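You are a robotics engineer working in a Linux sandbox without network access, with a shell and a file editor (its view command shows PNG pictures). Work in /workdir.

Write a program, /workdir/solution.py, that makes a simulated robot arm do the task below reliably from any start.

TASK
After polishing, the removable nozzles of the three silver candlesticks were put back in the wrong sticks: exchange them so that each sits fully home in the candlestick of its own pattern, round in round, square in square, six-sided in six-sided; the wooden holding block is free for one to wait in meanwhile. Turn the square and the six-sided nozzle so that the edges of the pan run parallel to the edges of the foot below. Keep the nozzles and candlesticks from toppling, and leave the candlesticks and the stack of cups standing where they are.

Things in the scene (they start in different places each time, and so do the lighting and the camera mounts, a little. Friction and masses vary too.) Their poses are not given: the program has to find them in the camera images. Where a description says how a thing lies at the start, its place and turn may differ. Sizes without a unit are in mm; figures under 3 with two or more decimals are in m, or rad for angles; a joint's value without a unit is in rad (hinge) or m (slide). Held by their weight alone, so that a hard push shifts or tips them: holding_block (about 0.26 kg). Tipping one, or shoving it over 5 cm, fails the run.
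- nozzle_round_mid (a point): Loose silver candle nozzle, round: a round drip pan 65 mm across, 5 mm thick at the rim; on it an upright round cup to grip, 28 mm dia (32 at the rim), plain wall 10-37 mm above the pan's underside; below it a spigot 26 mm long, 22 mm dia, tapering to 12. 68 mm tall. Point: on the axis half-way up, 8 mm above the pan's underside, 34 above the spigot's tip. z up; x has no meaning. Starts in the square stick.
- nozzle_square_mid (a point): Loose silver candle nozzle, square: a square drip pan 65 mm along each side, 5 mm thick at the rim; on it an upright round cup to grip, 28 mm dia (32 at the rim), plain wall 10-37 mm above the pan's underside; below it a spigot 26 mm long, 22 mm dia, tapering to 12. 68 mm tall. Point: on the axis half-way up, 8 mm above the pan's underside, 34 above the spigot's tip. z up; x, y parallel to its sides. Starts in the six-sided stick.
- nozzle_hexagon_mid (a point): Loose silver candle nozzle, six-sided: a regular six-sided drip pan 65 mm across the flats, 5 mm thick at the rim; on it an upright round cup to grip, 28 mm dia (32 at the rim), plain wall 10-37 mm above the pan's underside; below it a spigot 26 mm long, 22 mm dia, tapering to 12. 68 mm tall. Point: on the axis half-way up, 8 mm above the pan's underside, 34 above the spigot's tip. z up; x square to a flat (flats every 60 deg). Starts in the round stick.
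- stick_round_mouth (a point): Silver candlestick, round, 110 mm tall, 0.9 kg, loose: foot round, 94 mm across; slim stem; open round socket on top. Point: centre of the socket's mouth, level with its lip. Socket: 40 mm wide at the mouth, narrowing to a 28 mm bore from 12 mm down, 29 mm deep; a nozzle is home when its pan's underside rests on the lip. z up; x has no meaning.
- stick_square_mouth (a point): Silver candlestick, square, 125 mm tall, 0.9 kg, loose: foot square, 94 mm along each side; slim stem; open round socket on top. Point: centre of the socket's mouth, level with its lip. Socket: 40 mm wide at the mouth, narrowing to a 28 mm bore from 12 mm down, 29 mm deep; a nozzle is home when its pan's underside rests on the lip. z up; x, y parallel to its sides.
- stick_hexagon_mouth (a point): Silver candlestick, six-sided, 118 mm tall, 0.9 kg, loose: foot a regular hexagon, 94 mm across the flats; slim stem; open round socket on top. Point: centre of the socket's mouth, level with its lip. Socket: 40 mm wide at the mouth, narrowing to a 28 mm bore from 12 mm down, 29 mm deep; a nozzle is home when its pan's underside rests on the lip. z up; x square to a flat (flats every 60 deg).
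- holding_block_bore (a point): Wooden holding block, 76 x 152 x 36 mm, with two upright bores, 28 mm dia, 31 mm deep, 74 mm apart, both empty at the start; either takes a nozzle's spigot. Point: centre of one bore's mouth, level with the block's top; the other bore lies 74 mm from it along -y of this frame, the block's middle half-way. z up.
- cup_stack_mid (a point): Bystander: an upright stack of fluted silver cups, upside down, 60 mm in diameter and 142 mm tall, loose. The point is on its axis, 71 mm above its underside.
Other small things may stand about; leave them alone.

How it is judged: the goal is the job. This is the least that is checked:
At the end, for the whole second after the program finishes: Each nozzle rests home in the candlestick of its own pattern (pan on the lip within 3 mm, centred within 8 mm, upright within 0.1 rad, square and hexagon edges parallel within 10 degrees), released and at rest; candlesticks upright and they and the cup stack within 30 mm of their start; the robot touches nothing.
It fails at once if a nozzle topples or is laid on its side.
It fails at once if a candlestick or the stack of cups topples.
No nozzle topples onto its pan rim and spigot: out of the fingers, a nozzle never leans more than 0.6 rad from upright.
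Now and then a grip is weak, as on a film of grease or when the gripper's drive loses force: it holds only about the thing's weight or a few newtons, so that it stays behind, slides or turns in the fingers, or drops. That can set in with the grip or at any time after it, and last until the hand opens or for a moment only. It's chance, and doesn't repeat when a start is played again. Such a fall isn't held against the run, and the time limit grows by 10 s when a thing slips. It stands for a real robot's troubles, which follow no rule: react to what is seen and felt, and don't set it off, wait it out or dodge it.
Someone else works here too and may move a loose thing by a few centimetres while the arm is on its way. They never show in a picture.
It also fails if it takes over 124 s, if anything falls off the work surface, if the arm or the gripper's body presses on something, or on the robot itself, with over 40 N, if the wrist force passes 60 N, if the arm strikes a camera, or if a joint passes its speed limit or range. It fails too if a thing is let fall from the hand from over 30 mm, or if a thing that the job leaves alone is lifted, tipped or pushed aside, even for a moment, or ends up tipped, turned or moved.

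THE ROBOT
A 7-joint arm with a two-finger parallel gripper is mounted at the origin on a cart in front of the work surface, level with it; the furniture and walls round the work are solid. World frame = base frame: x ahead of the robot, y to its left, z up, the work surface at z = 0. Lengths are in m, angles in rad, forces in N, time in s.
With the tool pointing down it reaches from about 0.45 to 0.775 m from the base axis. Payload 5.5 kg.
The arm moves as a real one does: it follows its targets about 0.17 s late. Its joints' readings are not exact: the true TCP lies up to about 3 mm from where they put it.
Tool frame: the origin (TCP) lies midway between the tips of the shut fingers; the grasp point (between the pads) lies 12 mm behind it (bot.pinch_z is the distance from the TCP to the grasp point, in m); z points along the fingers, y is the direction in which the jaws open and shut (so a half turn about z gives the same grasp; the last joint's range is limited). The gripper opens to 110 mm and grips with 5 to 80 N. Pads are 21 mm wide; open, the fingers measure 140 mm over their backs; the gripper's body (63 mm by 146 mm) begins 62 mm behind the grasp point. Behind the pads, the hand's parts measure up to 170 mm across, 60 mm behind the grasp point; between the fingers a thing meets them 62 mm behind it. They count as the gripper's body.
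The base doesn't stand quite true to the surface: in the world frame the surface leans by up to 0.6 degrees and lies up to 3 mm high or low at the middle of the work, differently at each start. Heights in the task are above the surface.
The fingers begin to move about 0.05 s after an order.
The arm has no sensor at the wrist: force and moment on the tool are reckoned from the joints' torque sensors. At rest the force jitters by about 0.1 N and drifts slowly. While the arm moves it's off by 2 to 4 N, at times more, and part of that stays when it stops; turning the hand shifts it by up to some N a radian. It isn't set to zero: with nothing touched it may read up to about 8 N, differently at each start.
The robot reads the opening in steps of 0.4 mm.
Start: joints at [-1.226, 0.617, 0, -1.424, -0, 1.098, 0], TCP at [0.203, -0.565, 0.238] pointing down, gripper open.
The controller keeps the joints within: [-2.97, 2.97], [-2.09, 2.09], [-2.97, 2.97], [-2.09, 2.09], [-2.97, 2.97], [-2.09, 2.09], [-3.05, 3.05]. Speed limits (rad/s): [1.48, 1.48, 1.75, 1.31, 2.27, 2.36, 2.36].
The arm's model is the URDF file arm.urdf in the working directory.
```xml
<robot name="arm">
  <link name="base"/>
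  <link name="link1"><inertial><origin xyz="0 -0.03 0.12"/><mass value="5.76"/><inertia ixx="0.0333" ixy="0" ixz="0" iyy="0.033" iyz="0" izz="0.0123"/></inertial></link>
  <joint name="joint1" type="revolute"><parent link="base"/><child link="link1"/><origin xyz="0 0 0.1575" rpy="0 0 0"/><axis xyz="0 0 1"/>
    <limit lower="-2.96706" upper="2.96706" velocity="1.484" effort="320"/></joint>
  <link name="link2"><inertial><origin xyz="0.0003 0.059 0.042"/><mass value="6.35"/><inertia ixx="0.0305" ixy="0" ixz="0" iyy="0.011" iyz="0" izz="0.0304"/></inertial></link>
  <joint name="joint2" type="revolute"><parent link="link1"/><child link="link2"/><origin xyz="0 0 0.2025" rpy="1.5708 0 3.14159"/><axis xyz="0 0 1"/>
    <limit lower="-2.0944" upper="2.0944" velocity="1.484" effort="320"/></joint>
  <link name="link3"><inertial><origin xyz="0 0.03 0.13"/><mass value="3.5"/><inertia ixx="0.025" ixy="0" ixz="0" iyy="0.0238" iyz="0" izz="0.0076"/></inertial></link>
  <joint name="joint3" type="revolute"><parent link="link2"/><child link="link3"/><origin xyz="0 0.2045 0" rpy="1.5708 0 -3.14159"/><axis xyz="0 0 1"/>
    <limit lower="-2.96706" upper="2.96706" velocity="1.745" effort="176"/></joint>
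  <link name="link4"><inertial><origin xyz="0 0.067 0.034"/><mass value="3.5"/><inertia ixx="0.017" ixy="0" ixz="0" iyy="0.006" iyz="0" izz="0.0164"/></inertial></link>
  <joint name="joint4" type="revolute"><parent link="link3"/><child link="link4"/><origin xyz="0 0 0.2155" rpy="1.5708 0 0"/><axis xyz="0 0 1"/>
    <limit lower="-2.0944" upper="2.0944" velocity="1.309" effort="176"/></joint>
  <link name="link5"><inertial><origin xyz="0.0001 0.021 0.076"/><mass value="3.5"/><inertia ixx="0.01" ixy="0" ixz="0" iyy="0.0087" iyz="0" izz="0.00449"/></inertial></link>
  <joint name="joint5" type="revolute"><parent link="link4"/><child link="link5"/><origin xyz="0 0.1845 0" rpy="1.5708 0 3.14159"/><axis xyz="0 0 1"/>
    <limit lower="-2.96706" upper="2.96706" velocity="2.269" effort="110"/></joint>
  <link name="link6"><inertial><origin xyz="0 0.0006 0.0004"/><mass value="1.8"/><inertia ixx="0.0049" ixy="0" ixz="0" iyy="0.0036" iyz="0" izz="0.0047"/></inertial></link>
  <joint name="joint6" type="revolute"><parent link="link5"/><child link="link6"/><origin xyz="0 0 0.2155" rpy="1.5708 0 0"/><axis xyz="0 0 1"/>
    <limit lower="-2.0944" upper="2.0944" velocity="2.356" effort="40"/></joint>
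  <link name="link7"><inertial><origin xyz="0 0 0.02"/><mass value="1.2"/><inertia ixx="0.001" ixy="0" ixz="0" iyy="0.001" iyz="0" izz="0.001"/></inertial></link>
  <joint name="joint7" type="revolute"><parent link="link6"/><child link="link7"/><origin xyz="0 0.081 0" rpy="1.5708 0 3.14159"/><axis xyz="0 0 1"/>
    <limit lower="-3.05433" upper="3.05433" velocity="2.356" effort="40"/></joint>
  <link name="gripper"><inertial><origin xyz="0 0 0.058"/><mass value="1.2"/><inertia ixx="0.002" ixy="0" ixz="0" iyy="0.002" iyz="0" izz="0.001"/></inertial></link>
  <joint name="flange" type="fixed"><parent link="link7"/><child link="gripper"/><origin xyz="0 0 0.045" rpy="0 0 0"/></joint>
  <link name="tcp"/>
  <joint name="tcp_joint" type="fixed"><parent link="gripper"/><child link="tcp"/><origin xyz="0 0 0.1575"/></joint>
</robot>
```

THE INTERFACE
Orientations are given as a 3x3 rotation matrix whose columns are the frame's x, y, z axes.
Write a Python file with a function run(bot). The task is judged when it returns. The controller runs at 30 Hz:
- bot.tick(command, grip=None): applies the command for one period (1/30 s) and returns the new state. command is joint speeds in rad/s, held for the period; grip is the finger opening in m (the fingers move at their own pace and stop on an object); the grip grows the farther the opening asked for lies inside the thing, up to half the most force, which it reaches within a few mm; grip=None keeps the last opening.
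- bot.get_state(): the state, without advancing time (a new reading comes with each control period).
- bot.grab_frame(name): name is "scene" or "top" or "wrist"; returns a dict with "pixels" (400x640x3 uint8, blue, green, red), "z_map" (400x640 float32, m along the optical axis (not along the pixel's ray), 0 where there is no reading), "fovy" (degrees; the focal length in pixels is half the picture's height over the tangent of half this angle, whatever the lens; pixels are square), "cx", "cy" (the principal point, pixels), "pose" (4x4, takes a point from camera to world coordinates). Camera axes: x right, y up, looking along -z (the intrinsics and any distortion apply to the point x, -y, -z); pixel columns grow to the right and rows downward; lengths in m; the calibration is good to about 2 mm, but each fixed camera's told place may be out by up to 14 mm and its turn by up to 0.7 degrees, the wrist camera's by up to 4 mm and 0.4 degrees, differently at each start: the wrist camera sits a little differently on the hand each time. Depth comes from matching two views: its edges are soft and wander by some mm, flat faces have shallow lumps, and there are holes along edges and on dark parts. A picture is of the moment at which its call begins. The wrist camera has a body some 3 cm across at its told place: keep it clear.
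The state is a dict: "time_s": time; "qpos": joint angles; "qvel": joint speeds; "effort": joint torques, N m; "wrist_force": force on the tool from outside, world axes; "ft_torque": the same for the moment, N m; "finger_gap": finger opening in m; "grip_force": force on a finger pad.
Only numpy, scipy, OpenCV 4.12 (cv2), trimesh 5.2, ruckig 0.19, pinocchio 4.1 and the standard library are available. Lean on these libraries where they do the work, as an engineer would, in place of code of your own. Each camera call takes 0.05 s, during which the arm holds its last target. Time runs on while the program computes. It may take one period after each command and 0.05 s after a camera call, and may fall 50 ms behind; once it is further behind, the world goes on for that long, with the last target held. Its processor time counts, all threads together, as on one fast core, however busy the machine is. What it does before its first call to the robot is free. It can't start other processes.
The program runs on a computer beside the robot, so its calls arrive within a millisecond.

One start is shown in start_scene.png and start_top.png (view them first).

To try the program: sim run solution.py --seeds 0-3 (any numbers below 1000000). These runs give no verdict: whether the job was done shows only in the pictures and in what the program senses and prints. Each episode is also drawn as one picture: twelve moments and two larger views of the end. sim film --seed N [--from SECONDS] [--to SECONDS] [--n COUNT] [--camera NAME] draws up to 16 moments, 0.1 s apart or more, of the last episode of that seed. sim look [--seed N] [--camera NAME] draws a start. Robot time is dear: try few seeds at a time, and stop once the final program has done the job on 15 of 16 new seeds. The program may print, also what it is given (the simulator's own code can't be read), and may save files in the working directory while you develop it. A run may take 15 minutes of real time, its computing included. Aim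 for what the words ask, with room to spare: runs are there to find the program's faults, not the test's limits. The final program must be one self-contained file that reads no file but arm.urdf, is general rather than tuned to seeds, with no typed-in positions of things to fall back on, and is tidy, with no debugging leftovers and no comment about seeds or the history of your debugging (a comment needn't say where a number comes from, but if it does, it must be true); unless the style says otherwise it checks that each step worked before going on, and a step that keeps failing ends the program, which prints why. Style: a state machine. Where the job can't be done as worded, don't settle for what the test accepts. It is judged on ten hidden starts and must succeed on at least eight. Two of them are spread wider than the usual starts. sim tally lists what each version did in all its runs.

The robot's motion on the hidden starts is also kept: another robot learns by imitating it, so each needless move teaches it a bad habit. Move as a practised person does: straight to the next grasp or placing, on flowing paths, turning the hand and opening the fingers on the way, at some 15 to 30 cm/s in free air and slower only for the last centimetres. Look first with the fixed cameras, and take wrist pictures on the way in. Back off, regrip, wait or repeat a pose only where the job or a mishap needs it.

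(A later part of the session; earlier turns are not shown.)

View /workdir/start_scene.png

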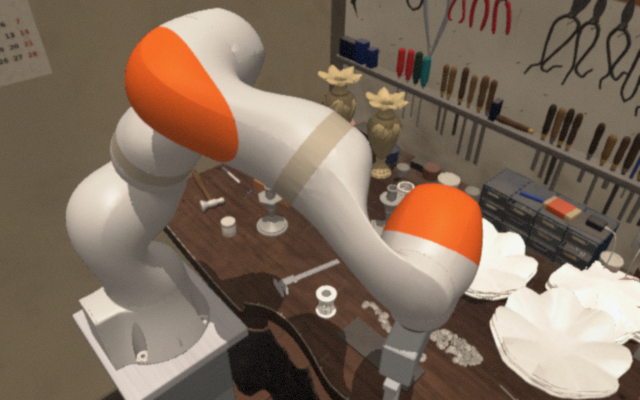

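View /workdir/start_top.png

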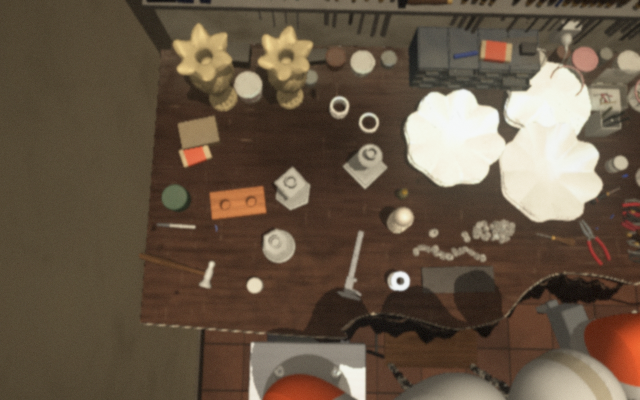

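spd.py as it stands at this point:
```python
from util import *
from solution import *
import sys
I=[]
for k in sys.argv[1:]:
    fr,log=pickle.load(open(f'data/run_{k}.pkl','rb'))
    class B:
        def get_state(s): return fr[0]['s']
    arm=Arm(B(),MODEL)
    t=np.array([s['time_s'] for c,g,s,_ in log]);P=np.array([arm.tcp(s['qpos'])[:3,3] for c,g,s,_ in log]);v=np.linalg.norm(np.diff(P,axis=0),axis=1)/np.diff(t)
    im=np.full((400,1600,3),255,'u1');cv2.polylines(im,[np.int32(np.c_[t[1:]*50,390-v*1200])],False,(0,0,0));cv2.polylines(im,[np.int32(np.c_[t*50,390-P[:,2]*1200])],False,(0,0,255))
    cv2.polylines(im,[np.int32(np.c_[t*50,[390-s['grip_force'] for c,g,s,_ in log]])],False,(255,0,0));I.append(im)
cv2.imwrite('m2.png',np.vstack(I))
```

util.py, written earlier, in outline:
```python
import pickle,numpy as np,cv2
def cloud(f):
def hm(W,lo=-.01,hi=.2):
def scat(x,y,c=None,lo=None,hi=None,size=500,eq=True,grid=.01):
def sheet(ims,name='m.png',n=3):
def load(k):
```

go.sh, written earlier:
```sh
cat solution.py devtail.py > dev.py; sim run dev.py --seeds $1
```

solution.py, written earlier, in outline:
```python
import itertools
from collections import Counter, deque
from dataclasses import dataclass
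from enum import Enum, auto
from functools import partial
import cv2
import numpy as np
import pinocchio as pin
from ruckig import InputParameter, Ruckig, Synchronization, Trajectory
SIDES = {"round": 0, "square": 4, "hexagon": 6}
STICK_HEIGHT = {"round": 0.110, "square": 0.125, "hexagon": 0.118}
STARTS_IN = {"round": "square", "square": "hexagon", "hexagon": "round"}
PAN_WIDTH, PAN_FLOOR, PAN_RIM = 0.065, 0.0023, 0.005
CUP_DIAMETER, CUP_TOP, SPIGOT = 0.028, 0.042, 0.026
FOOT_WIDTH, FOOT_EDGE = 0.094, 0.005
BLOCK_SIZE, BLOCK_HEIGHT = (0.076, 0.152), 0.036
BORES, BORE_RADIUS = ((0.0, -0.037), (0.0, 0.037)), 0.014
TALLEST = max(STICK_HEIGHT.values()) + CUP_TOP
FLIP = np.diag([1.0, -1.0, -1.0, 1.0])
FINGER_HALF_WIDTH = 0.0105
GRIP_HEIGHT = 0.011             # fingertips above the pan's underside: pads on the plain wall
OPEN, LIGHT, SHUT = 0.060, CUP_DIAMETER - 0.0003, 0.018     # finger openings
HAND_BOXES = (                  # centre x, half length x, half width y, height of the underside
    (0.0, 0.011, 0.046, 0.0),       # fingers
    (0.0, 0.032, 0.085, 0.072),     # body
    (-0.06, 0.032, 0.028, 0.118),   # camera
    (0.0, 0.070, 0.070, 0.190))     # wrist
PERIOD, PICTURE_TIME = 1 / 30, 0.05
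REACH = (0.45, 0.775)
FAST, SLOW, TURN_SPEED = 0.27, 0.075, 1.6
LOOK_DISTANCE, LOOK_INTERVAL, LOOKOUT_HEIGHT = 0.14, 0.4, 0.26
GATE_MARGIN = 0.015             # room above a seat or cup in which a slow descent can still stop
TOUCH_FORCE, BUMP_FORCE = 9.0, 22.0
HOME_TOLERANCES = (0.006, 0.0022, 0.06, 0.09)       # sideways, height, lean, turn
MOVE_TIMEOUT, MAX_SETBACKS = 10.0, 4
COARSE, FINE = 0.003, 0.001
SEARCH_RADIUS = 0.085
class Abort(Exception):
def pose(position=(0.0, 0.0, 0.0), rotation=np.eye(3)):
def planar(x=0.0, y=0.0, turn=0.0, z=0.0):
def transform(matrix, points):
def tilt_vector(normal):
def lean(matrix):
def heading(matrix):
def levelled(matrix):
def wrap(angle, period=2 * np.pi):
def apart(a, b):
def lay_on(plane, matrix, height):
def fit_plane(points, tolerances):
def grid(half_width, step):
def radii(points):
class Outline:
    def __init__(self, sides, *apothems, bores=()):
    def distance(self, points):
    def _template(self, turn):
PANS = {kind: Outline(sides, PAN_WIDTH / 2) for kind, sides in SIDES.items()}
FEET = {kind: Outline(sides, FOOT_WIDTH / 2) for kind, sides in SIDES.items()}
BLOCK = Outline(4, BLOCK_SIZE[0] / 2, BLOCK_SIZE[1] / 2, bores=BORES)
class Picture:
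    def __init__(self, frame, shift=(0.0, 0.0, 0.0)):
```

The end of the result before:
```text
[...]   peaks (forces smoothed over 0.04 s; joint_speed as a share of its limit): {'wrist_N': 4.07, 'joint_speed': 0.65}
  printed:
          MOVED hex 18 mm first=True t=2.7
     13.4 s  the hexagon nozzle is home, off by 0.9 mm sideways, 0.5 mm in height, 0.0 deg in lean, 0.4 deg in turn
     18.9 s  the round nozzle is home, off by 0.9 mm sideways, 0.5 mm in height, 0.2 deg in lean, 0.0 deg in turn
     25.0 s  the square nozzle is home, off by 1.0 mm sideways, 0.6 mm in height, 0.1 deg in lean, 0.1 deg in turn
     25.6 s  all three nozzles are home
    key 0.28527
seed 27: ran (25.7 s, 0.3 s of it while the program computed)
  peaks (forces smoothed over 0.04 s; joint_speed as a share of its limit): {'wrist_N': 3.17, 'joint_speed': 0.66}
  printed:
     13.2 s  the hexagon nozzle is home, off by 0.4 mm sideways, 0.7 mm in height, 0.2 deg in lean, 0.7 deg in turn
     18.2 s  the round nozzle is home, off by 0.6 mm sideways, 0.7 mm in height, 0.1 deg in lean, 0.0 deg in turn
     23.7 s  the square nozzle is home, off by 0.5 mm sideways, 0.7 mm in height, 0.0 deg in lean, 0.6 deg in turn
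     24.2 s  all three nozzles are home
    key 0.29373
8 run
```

```bash
cd /workdir; K="0.30944 0.32303 0.31424 0.28845 0.29727 0.30170 0.28527 0.29373"; grep -B2 -A3 MOVED data/run_0.28845.txt; for k in $K; do grep -o "crowd [0-9.]*" data/run_$k.txt | tr -d 'crowd\n' | sed 's/\.\([0-9]\)/.\1 /g'; echo " false: $(grep -c False data/run_$k.txt)"; done; python spd.py 0.32303 0.28845 0.28527 0.30170; python - <<'E'
from util import *
import solution as S,glob,itertools,builtins,numpy as np
def mymin(it,key):
    L=sorted(it,key=key);print(len(L),np.round([key(l) for l in L[:3]],1));return L[0]
for n in sorted(glob.glob('data/run*.pkl')):
    try: fr,_=load(n[9:-4])
    except Exception: continue
    p=S.Picture(fr[0]);S.min=mymin;S.survey_sticks(p);del S.min
E
```

View /workdir/m2.png

```text
11.25 lift  held(0.0 0.0 -11.0 h151.0 l0.0) gap 27.7 f 40
      13.07 #14 watch_seat True (710.9 -100.2 129.9 h-15.9 l0.8) hand(647.8 14.7 226.1 h-155.0 l0.0) held(-0.4 0.3 -11.2 h150.7 l0.7)
      MOVED block 5 mm first=False t=13.2
      13.48 #15 watch_seat True (711.0 -100.3 129.4 h-15.9 l0.8) hand(698.0 -74.5 218.6 h-163.9 l0.0) held(-0.3 0.4 -11.2 h151.0 l0.7)
      13.70 #16 watch_seat True (710.9 -99.7 129.3 h-16.0 l0.8) hand(708.8 -96.7 194.6 h-166.2 l0.0) held(-0.4 0.3 -11.2 h151.0 l0.8)
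11.52 carry (710.3 -99.5 142.2 h-167.1 l0.0) F1.4 crowd 0.0 held(-0.4 0.3 -11.2 h151.0 l0.8) gap 28.0 f 16
--
      18.50 #22 watch_seat True (463.7 180.8 119.3 h0.5 l0.8) hand(493.0 170.4 218.3 h-139.5 l0.0) held(-0.6 0.2 -11.2 h140.3 l0.5)
      18.72 #23 watch_seat True (463.5 181.3 119.3 h0.5 l0.8) hand(467.6 179.2 190.9 h-139.2 l0.0) held(-0.8 0.1 -11.0 h140.2 l0.8)
      MOVED block 6 mm first=False t=18.8
17.03 carry (462.8 180.9 131.8 h-139.8 l0.0) F0.9 crowd 0.0 held(-0.8 0.1 -11.0 h140.2 l0.8) gap 28.0 f 16
19.45 release 
      19.80 #24 watch_nozzle True (463.5 181.3 119.4 h0.8 l0.7) hand(462.8 180.9 131.1 h-139.8 l0.0)
 0.0  0.0  0.0  0.0  0.4  0.0  0.0  0.0  false: 3
 0.0  0.4  0.0  0.0  0.0  0.0  0.3  0.0  false: 1
 0.0  0.0  0.0  0.0  0.0  0.0  0.0  0.0  false: 2
 0.0  0.0  0.0  0.0  0.0  0.0  0.0  0.0  false: 5
 0.0  0.0  0.0  0.0  0.0  0.0  0.0  0.0  false: 0
 0.0  0.0  0.0  0.0  0.0  0.0  0.0  0.0  false: 1
 0.0  0.0  0.0  0.0  0.0  0.0  0.0  0.0  false: 2
 0.0  0.0  0.0  0.0  0.0  0.0  0.0  0.0  false: 1
24 [2.4 7.5 8.1]
24 [1.8 7.7 8.2]
24 [2.  6.8 7.7]
24 [ 3.4  7.8 10.6]
24 [3.6 7.9 9.1]
24 [4.  8.5 9.4]
24 [2.9 7.7 8.7]
24 [4.  7.5 8.3]
24 [2.8 6.6 9.2]
24 [2.8 8.2 8.4]
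24 [3.2 7.7 8.9]
24 [ 4.7  8.2 11.4]
24 [ 3.5  7.7 10.6]
24 [3.2 6.9 9.7]
24 [3.3 7.7 8.4]
24 [3.  7.5 7.9]
24 [3.3 8.  9.9]
24 [2.1 7.  7.2]
24 [ 4.5  8.1 10.7]
```

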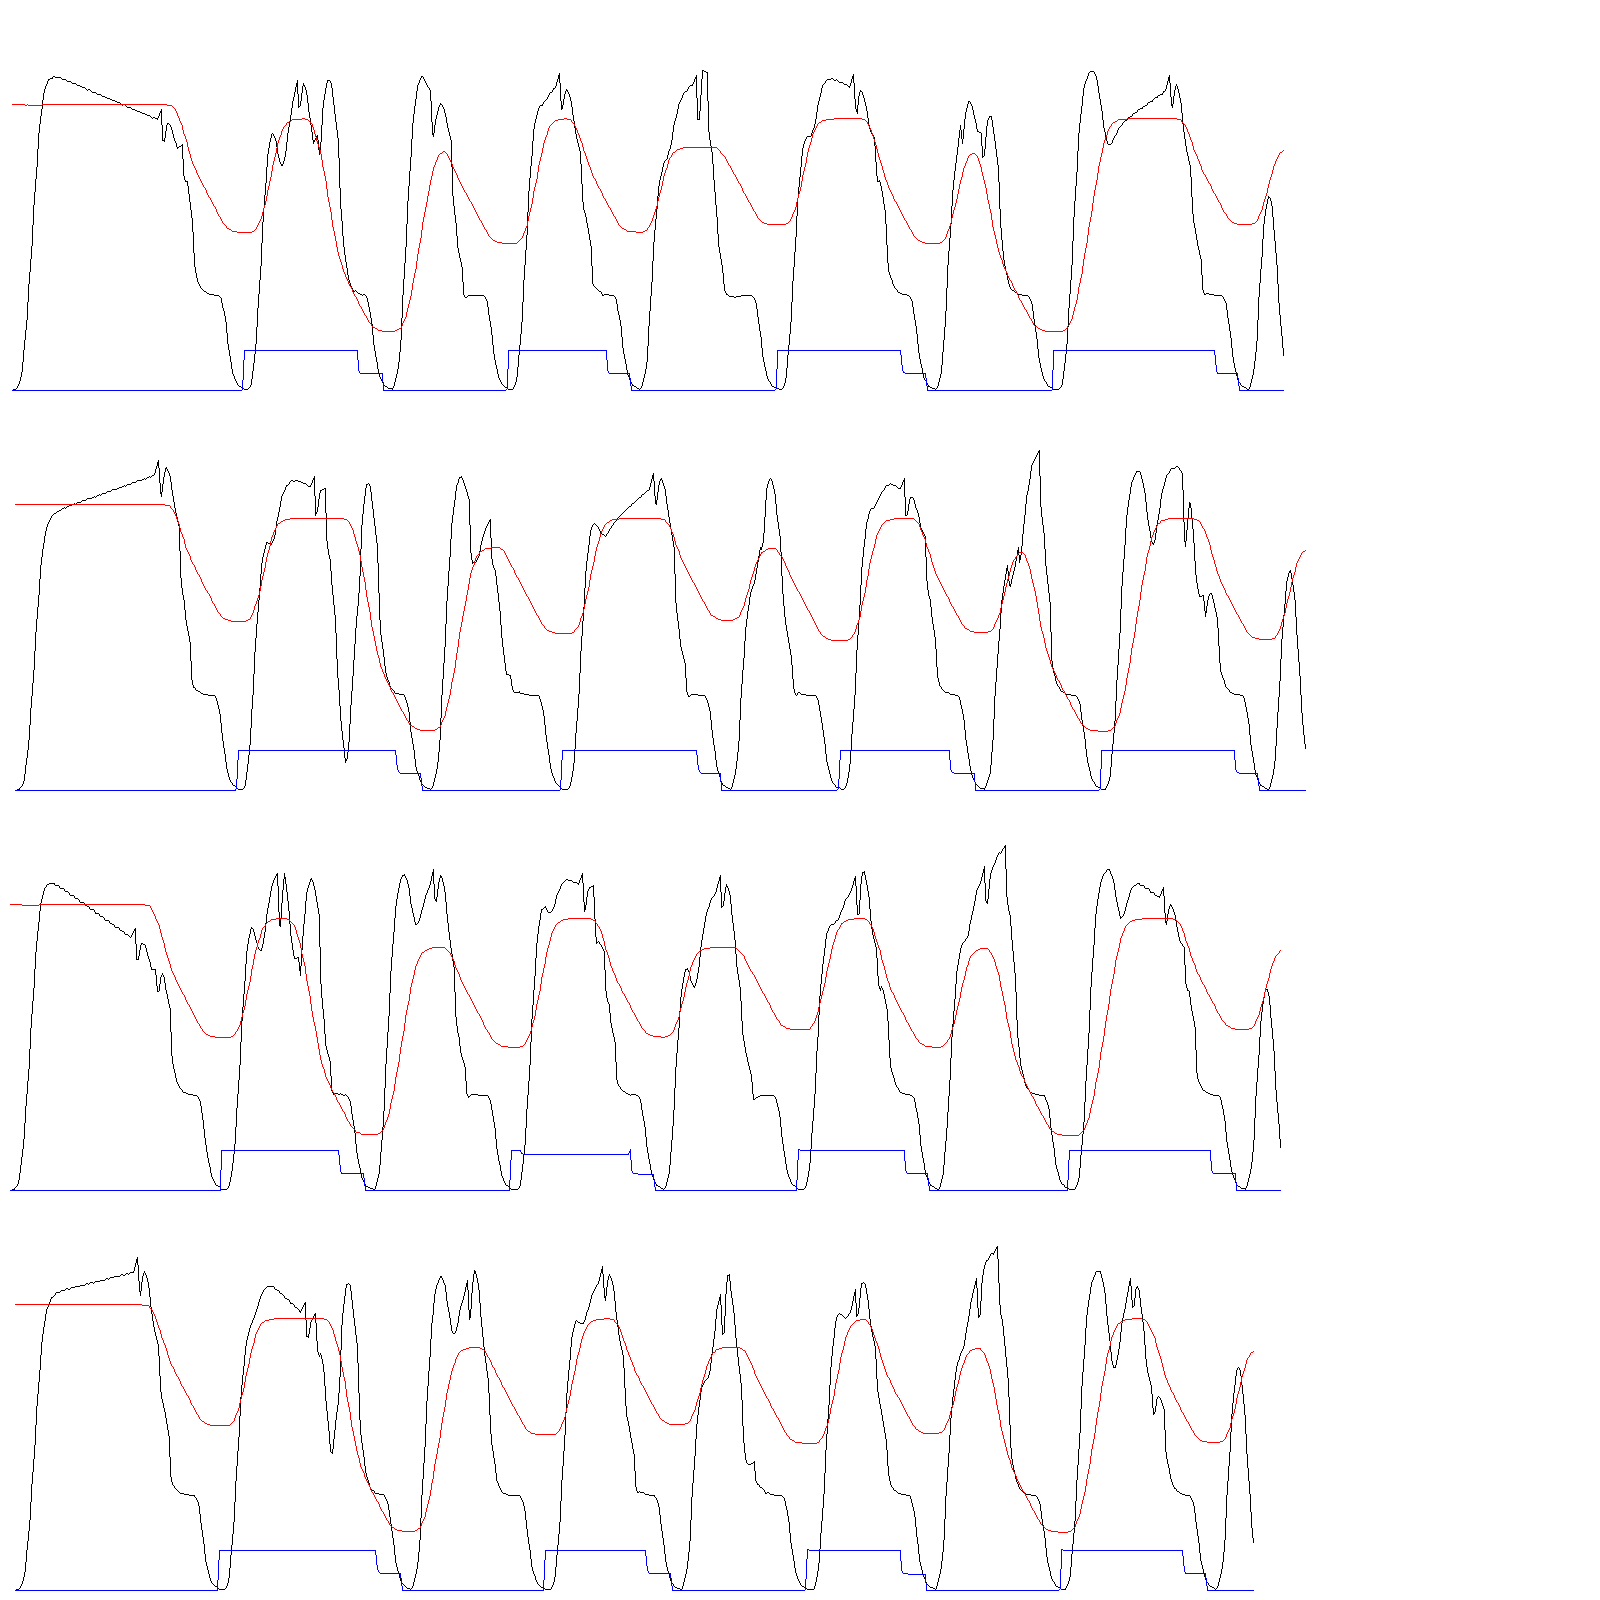

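```bash
cd /workdir; sim run solution.py --seeds 100-107 | tee f1.txt | cut -c1-150
```

```text
seed 100: ran (26.08 s, 0.1 s of it while the program computed)
  peaks (forces smoothed over 0.04 s; joint_speed as a share of its limit): {'wrist_N': 3.53, 'joint_speed': 0.62}
  printed:
     12.8 s  the square nozzle is home, off by 0.2 mm sideways, 0.2 mm in height, 0.1 deg in lean, 0.3 deg in turn
     18.4 s  the hexagon nozzle is home, off by 0.3 mm sideways, 0.2 mm in height, 0.0 deg in lean, 0.3 deg in turn
     24.1 s  the round nozzle is home, off by 0.2 mm sideways, 0.1 mm in height, 0.1 deg in lean, 0.0 deg in turn
     24.8 s  all three nozzles are home
seed 101: ran (25.32 s, 0.14 s of it while the program computed)
  peaks (forces smoothed over 0.04 s; joint_speed as a share of its limit): {'wrist_N': 3.87, 'joint_speed': 0.65}
  printed:
     12.9 s  the hexagon nozzle is home, off by 0.1 mm sideways, 0.0 mm in height, 0.1 deg in lean, 0.7 deg in turn
     17.8 s  the round nozzle is home, off by 0.3 mm sideways, 0.1 mm in height, 0.1 deg in lean, 0.0 deg in turn
     23.4 s  the square nozzle is home, off by 0.2 mm sideways, 0.0 mm in height, 0.2 deg in lean, 0.4 deg in turn
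     24.0 s  all three nozzles are home
seed 102: ran (28.16 s, 0.14 s of it while the program computed)
  peaks (forces smoothed over 0.04 s; joint_speed as a share of its limit): {'wrist_N': 5.1, 'joint_speed': 0.71}
  printed:
     14.0 s  the round nozzle is home, off by 0.1 mm sideways, 0.8 mm in height, 0.1 deg in lean, 0.0 deg in turn
     19.5 s  the square nozzle is home, off by 0.4 mm sideways, 0.8 mm in height, 0.2 deg in lean, 0.7 deg in turn
     26.2 s  the hexagon nozzle is home, off by 0.9 mm sideways, 0.8 mm in height, 0.0 deg in lean, 0.5 deg in turn
     26.9 s  all three nozzles are home
seed 103: ran (26.43 s, 0.1 s of it while the program computed)
  peaks (forces smoothed over 0.04 s; joint_speed as a share of its limit): {'wrist_N': 3.99, 'joint_speed': 0.66}
  printed:
     13.1 s  the square nozzle is home, off by 0.3 mm sideways, 0.1 mm in height, 0.1 deg in lean, 0.4 deg in turn
     18.6 s  the hexagon nozzle is home, off by 0.4 mm sideways, 0.1 mm in height, 0.1 deg in lean, 0.0 deg in turn
     24.5 s  the round nozzle is home, off by 0.3 mm sideways, 0.1 mm in height, 0.1 deg in lean, 0.0 deg in turn
     25.1 s  all three nozzles are home
seed 104: ran (26.55 s, 0.12 s of it while the program computed)
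  peaks (forces smoothed over 0.04 s; joint_speed as a share of its limit): {'wrist_N': 3.74, 'joint_speed': 0.65}
  printed:
     13.7 s  the square nozzle is home, off by 0.3 mm sideways, 0.4 mm in height, 0.0 deg in lean, 0.2 deg in turn
     19.1 s  the hexagon nozzle is home, off by 0.5 mm sideways, 0.3 mm in height, 0.1 deg in lean, 1.1 deg in turn
     24.6 s  the round nozzle is home, off by 0.4 mm sideways, 0.4 mm in height, 0.1 deg in lean, 0.0 deg in turn
     25.2 s  all three nozzles are home
seed 105: ran (27.65 s, 0.12 s of it while the program computed)
  peaks (forces smoothed over 0.04 s; joint_speed as a share of its limit): {'wrist_N': 3.44, 'joint_speed': 0.48}
  printed:
     14.5 s  the round nozzle is home, off by 0.2 mm sideways, 0.5 mm in height, 0.1 deg in lean, 0.0 deg in turn
     20.4 s  the square nozzle is home, off by 0.6 mm sideways, 0.5 mm in height, 0.1 deg in lean, 0.2 deg in turn
     25.8 s  the hexagon nozzle is home, off by 0.6 mm sideways, 0.5 mm in height, 0.1 deg in lean, 0.6 deg in turn
     26.4 s  all three nozzles are home
seed 106: ran (25.62 s, 0.17 s of it while the program computed)
  peaks (forces smoothed over 0.04 s; joint_speed as a share of its limit): {'wrist_N': 3.86, 'joint_speed': 0.7}
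  printed:
     12.6 s  the square nozzle is home, off by 0.3 mm sideways, 0.7 mm in height, 0.1 deg in lean, 0.2 deg in turn
     18.2 s  the hexagon nozzle is home, off by 0.2 mm sideways, 0.7 mm in height, 0.2 deg in lean, 0.6 deg in turn
     23.6 s  the round nozzle is home, off by 0.2 mm sideways, 0.7 mm in height, 0.3 deg in lean, 0.0 deg in turn
     24.3 s  all three nozzles are home
seed 107: ran (27.26 s, 0.14 s of it while the program computed)
  peaks (forces smoothed over 0.04 s; joint_speed as a share of its limit): {'wrist_N': 3.47, 'joint_speed': 0.61}
  printed:
     14.4 s  the round nozzle is home, off by 0.6 mm sideways, 0.3 mm in height, 0.0 deg in lean, 0.0 deg in turn
     19.8 s  the square nozzle is home, off by 0.1 mm sideways, 0.3 mm in height, 0.1 deg in lean, 0.5 deg in turn
     25.3 s  the hexagon nozzle is home, off by 0.3 mm sideways, 0.3 mm in height, 0.2 deg in lean, 0.6 deg in turn
     26.0 s  all three nozzles are home
seed 100 drawn, picture: /workdir/pics/film_40_100.png
seed 101 drawn, picture: /workdir/pics/film_40_101.png
seed 102 drawn, picture: /workdir/pics/film_40_102.png
seed 103 drawn, picture: /workdir/pics/film_40_103.png
seed 104 drawn, picture: /workdir/pics/film_40_104.png
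seed 105 drawn, picture: /workdir/pics/film_40_105.png
seed 106 drawn, picture: /workdir/pics/film_40_106.png
seed 107 drawn, picture: /workdir/pics/film_40_107.png
8 run
```

```bash
cd /workdir; sim run solution.py --seeds 108-115 | tee f2.txt | cut -c1-150; python - <<'E'
import cv2,glob,numpy as np
for name,r in(('m.png',range(100,108)),('m2.png',range(108,116))):
    I=[cv2.imread(glob.glob(f'pics/film_*_{s}.png')[0])[675:] for s in r]
    I=[cv2.resize(i,None,fx=.8,fy=.8) for i in I]
    cv2.imwrite(name,np.vstack([np.hstack(I[i:i+2]) for i in range(0,8,2)]))
E
```

View /workdir/m.png

View /workdir/m2.png

```text
seed 108: ran (27.35 s, 0.13 s of it while the program computed)
  peaks (forces smoothed over 0.04 s; joint_speed as a share of its limit): {'wrist_N': 3.15, 'joint_speed': 0.68}
  printed:
     13.4 s  the square nozzle is home, off by 0.2 mm sideways, 0.6 mm in height, 0.1 deg in lean, 0.0 deg in turn
     18.8 s  the hexagon nozzle is home, off by 0.2 mm sideways, 0.6 mm in height, 0.1 deg in lean, 0.2 deg in turn
     25.4 s  the round nozzle is home, off by 0.1 mm sideways, 0.6 mm in height, 0.1 deg in lean, 0.0 deg in turn
     26.1 s  all three nozzles are home
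seed 109: ran (27.32 s, 0.12 s of it while the program computed)
  peaks (forces smoothed over 0.04 s; joint_speed as a share of its limit): {'wrist_N': 3.72, 'joint_speed': 0.7}
  printed:
     14.1 s  the hexagon nozzle is home, off by 0.4 mm sideways, 0.7 mm in height, 0.2 deg in lean, 0.7 deg in turn
     19.9 s  the round nozzle is home, off by 1.2 mm sideways, 0.7 mm in height, 0.1 deg in lean, 0.0 deg in turn
     25.5 s  the square nozzle is home, off by 0.4 mm sideways, 0.7 mm in height, 0.1 deg in lean, 0.2 deg in turn
     26.0 s  all three nozzles are home
seed 110: ran (26.35 s, 0.13 s of it while the program computed)
  peaks (forces smoothed over 0.04 s; joint_speed as a share of its limit): {'wrist_N': 4.5, 'joint_speed': 0.68}
  printed:
     12.9 s  the square nozzle is home, off by 0.4 mm sideways, 0.1 mm in height, 0.2 deg in lean, 0.2 deg in turn
     18.6 s  the hexagon nozzle is home, off by 0.3 mm sideways, 0.0 mm in height, 0.0 deg in lean, 1.0 deg in turn
     24.4 s  the round nozzle is home, off by 0.4 mm sideways, 0.0 mm in height, 0.1 deg in lean, 0.0 deg in turn
     25.1 s  all three nozzles are home
seed 111: ran (25.17 s, 0.17 s of it while the program computed)
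  peaks (forces smoothed over 0.04 s; joint_speed as a share of its limit): {'wrist_N': 5.44, 'joint_speed': 0.58}
  printed:
     12.6 s  the hexagon nozzle is home, off by 0.5 mm sideways, 0.9 mm in height, 0.1 deg in lean, 0.1 deg in turn
     17.6 s  the round nozzle is home, off by 0.2 mm sideways, 0.9 mm in height, 0.1 deg in lean, 0.0 deg in turn
     23.3 s  the square nozzle is home, off by 0.4 mm sideways, 0.9 mm in height, 0.1 deg in lean, 0.5 deg in turn
     23.9 s  all three nozzles are home
seed 112: ran (26.02 s, 0.14 s of it while the program computed)
  peaks (forces smoothed over 0.04 s; joint_speed as a share of its limit): {'wrist_N': 3.31, 'joint_speed': 0.7}
  printed:
     12.8 s  the round nozzle is home, off by 0.2 mm sideways, 0.4 mm in height, 0.2 deg in lean, 0.0 deg in turn
     18.4 s  the square nozzle is home, off by 0.1 mm sideways, 0.4 mm in height, 0.1 deg in lean, 0.0 deg in turn
     24.1 s  the hexagon nozzle is home, off by 1.0 mm sideways, 0.4 mm in height, 0.0 deg in lean, 0.1 deg in turn
     24.7 s  all three nozzles are home
seed 113: ran (27.54 s, 0.12 s of it while the program computed)
  peaks (forces smoothed over 0.04 s; joint_speed as a share of its limit): {'wrist_N': 3.18, 'joint_speed': 0.7}
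  printed:
     14.1 s  the square nozzle is home, off by 1.1 mm sideways, 0.3 mm in height, 0.1 deg in lean, 0.6 deg in turn
     19.7 s  the hexagon nozzle is home, off by 0.7 mm sideways, 0.3 mm in height, 0.1 deg in lean, 0.1 deg in turn
     25.6 s  the round nozzle is home, off by 0.5 mm sideways, 0.3 mm in height, 0.1 deg in lean, 0.0 deg in turn
     26.2 s  all three nozzles are home
seed 114: ran (26.52 s, 0.13 s of it while the program computed)
  peaks (forces smoothed over 0.04 s; joint_speed as a share of its limit): {'wrist_N': 4.42, 'joint_speed': 0.7}
  printed:
     13.2 s  the round nozzle is home, off by 0.4 mm sideways, 0.5 mm in height, 0.1 deg in lean, 0.0 deg in turn
     18.6 s  the square nozzle is home, off by 0.9 mm sideways, 0.4 mm in height, 0.2 deg in lean, 0.3 deg in turn
     24.6 s  the hexagon nozzle is home, off by 0.2 mm sideways, 0.4 mm in height, 0.1 deg in lean, 0.4 deg in turn
     25.2 s  all three nozzles are home
seed 115: ran (27.42 s, 0.09 s of it while the program computed)
  peaks (forces smoothed over 0.04 s; joint_speed as a share of its limit): {'wrist_N': 3.98, 'joint_speed': 0.61}
  printed:
     14.1 s  the hexagon nozzle is home, off by 0.2 mm sideways, 0.2 mm in height, 0.0 deg in lean, 0.4 deg in turn
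     19.9 s  the round nozzle is home, off by 0.3 mm sideways, 0.3 mm in height, 0.1 deg in lean, 0.0 deg in turn
     25.5 s  the square nozzle is home, off by 0.5 mm sideways, 0.3 mm in height, 0.0 deg in lean, 0.6 deg in turn
     26.1 s  all three nozzles are home
seed 108 drawn, picture: /workdir/pics/film_48_108.png
seed 109 drawn, picture: /workdir/pics/film_48_109.png
seed 110 drawn, picture: /workdir/pics/film_48_110.png
seed 111 drawn, picture: /workdir/pics/film_48_111.png
seed 112 drawn, picture: /workdir/pics/film_48_112.png
seed 113 drawn, picture: /workdir/pics/film_48_113.png
seed 114 drawn, picture: /workdir/pics/film_48_114.png
seed 115 drawn, picture: /workdir/pics/film_48_115.png
8 run
```

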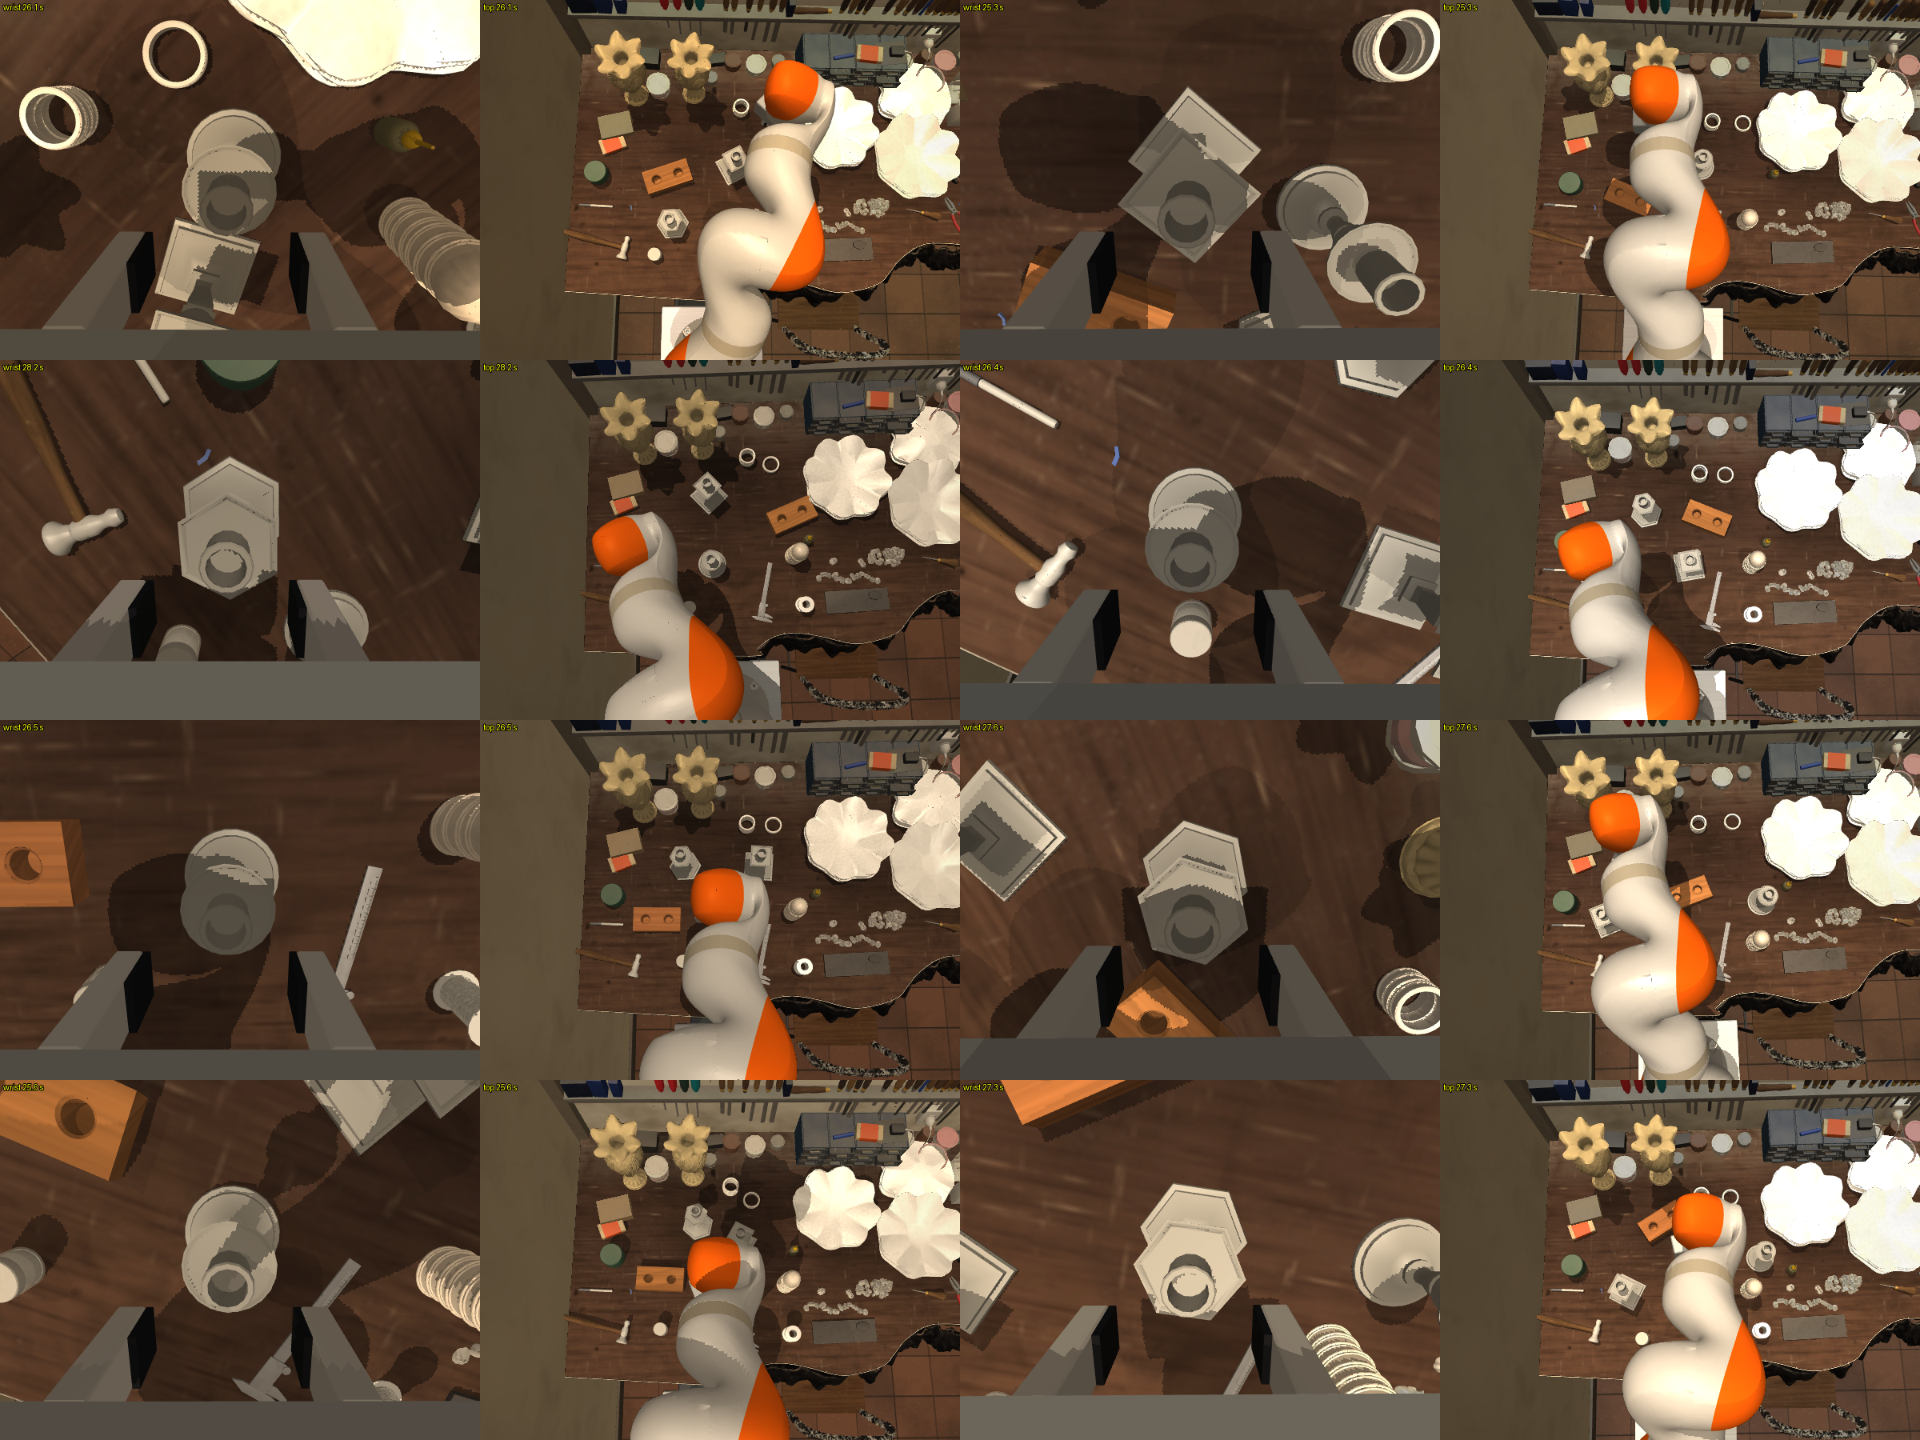

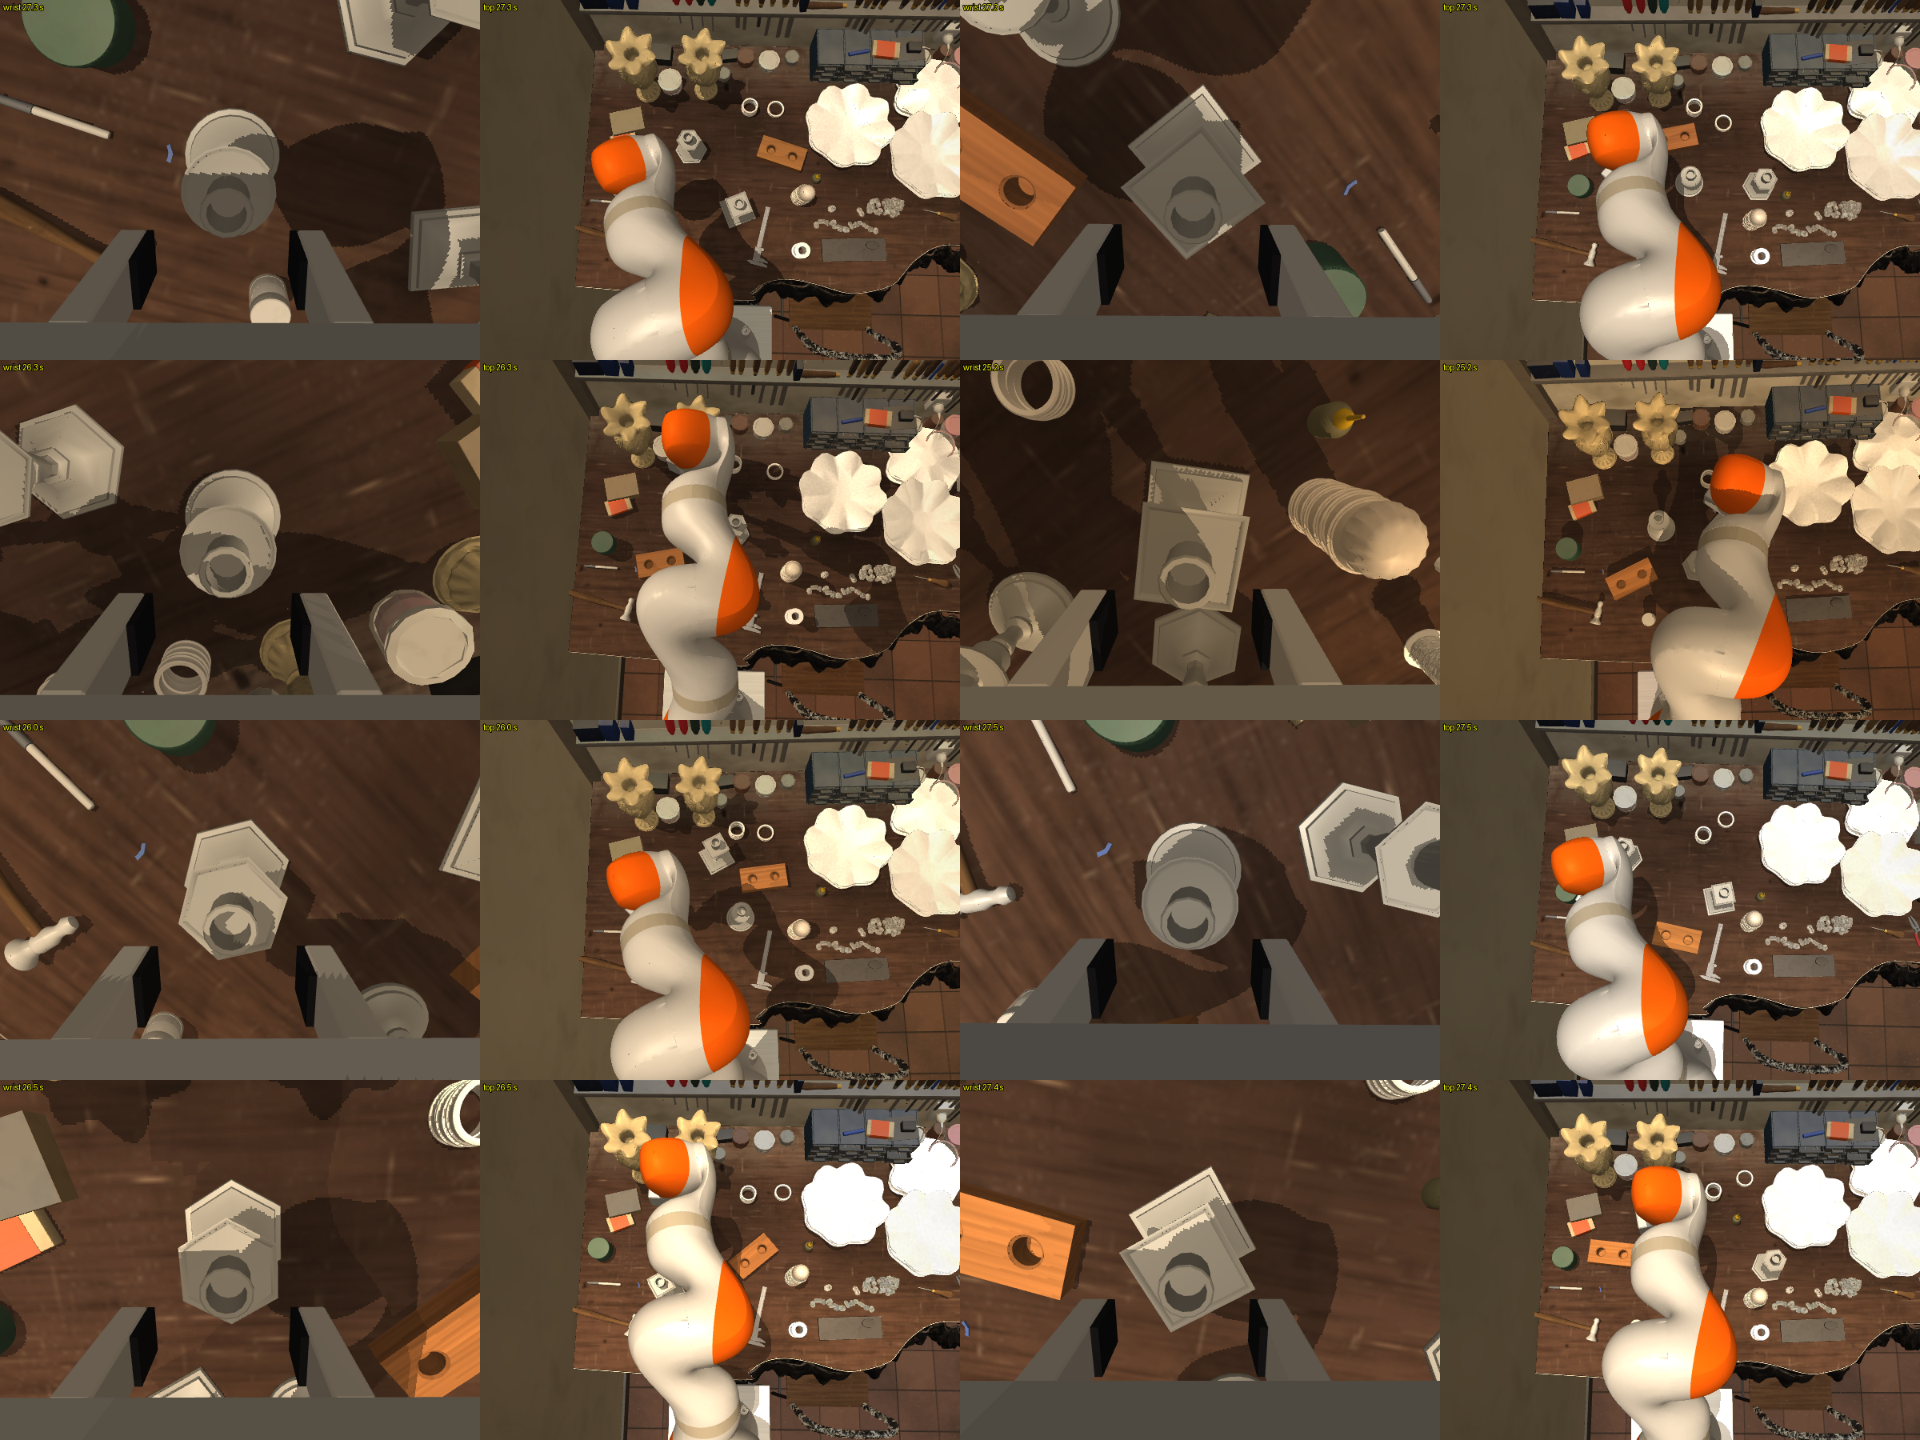

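```bash
cd /workdir; sim tally; mkdir -p dev; mv a?.py cap.py probe.py p1.py dev.py devi.py devtail.py inject.py spd.py util.py go.sh o.txt f?.txt m.png m2.png data dev/; rm -rf __pycache__; ls; grep -n -i -E "seed|debug|pickle|open\(" solution.py
```

```text
version 1, cap.py: 2 runs, on seeds 1-2; peak wrist force 0 N, highest fall 0 mm, largest shift of a thing to be left alone 0 mm
version 2, probe.py: 1 runs, on seeds 1; peak wrist force 7 N, highest fall 0 mm, largest shift of a thing to be left alone 13 mm
version 3, cap.py: 8 runs, on seeds 3-10; peak wrist force 0 N, highest fall 0 mm, largest shift of a thing to be left alone 0 mm
version 4, dev.py: 1 runs, on seeds 1; peak wrist force 4 N, highest fall 0 mm, largest shift of a thing to be left alone 0 mm
version 5, dev.py: 4 runs, on seeds 2-5; peak wrist force 5 N, highest fall 0 mm, largest shift of a thing to be left alone 0 mm
version 6, dev.py: 4 runs, on seeds 6-9; peak wrist force 4 N, highest fall 0 mm, largest shift of a thing to be left alone 0 mm
version 7, devi.py: 2 runs, on seeds 10-11; peak wrist force 48 N, highest fall 0 mm, largest shift of a thing to be left alone 0 mm
version 8, devi.py: 1 runs, on seeds 12; peak wrist force 56 N, highest fall 0 mm, largest shift of a thing to be left alone 0 mm
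version 9, devi.py: 1 runs, on seeds 13; peak wrist force 26 N, highest fall 0 mm, largest shift of a thing to be left alone 0 mm
version 10, dev.py: 8 runs, on seeds 20-27; peak wrist force 5 N, highest fall 0 mm, largest shift of a thing to be left alone 0 mm
version 11, solution.py as it stands: 16 runs, on seeds 100-115; peak wrist force 5 N, highest fall 0 mm, largest shift of a thing to be left alone 0 mm
arm.urdf
dev
pics
solution.py
start_scene.png
start_top.png
```

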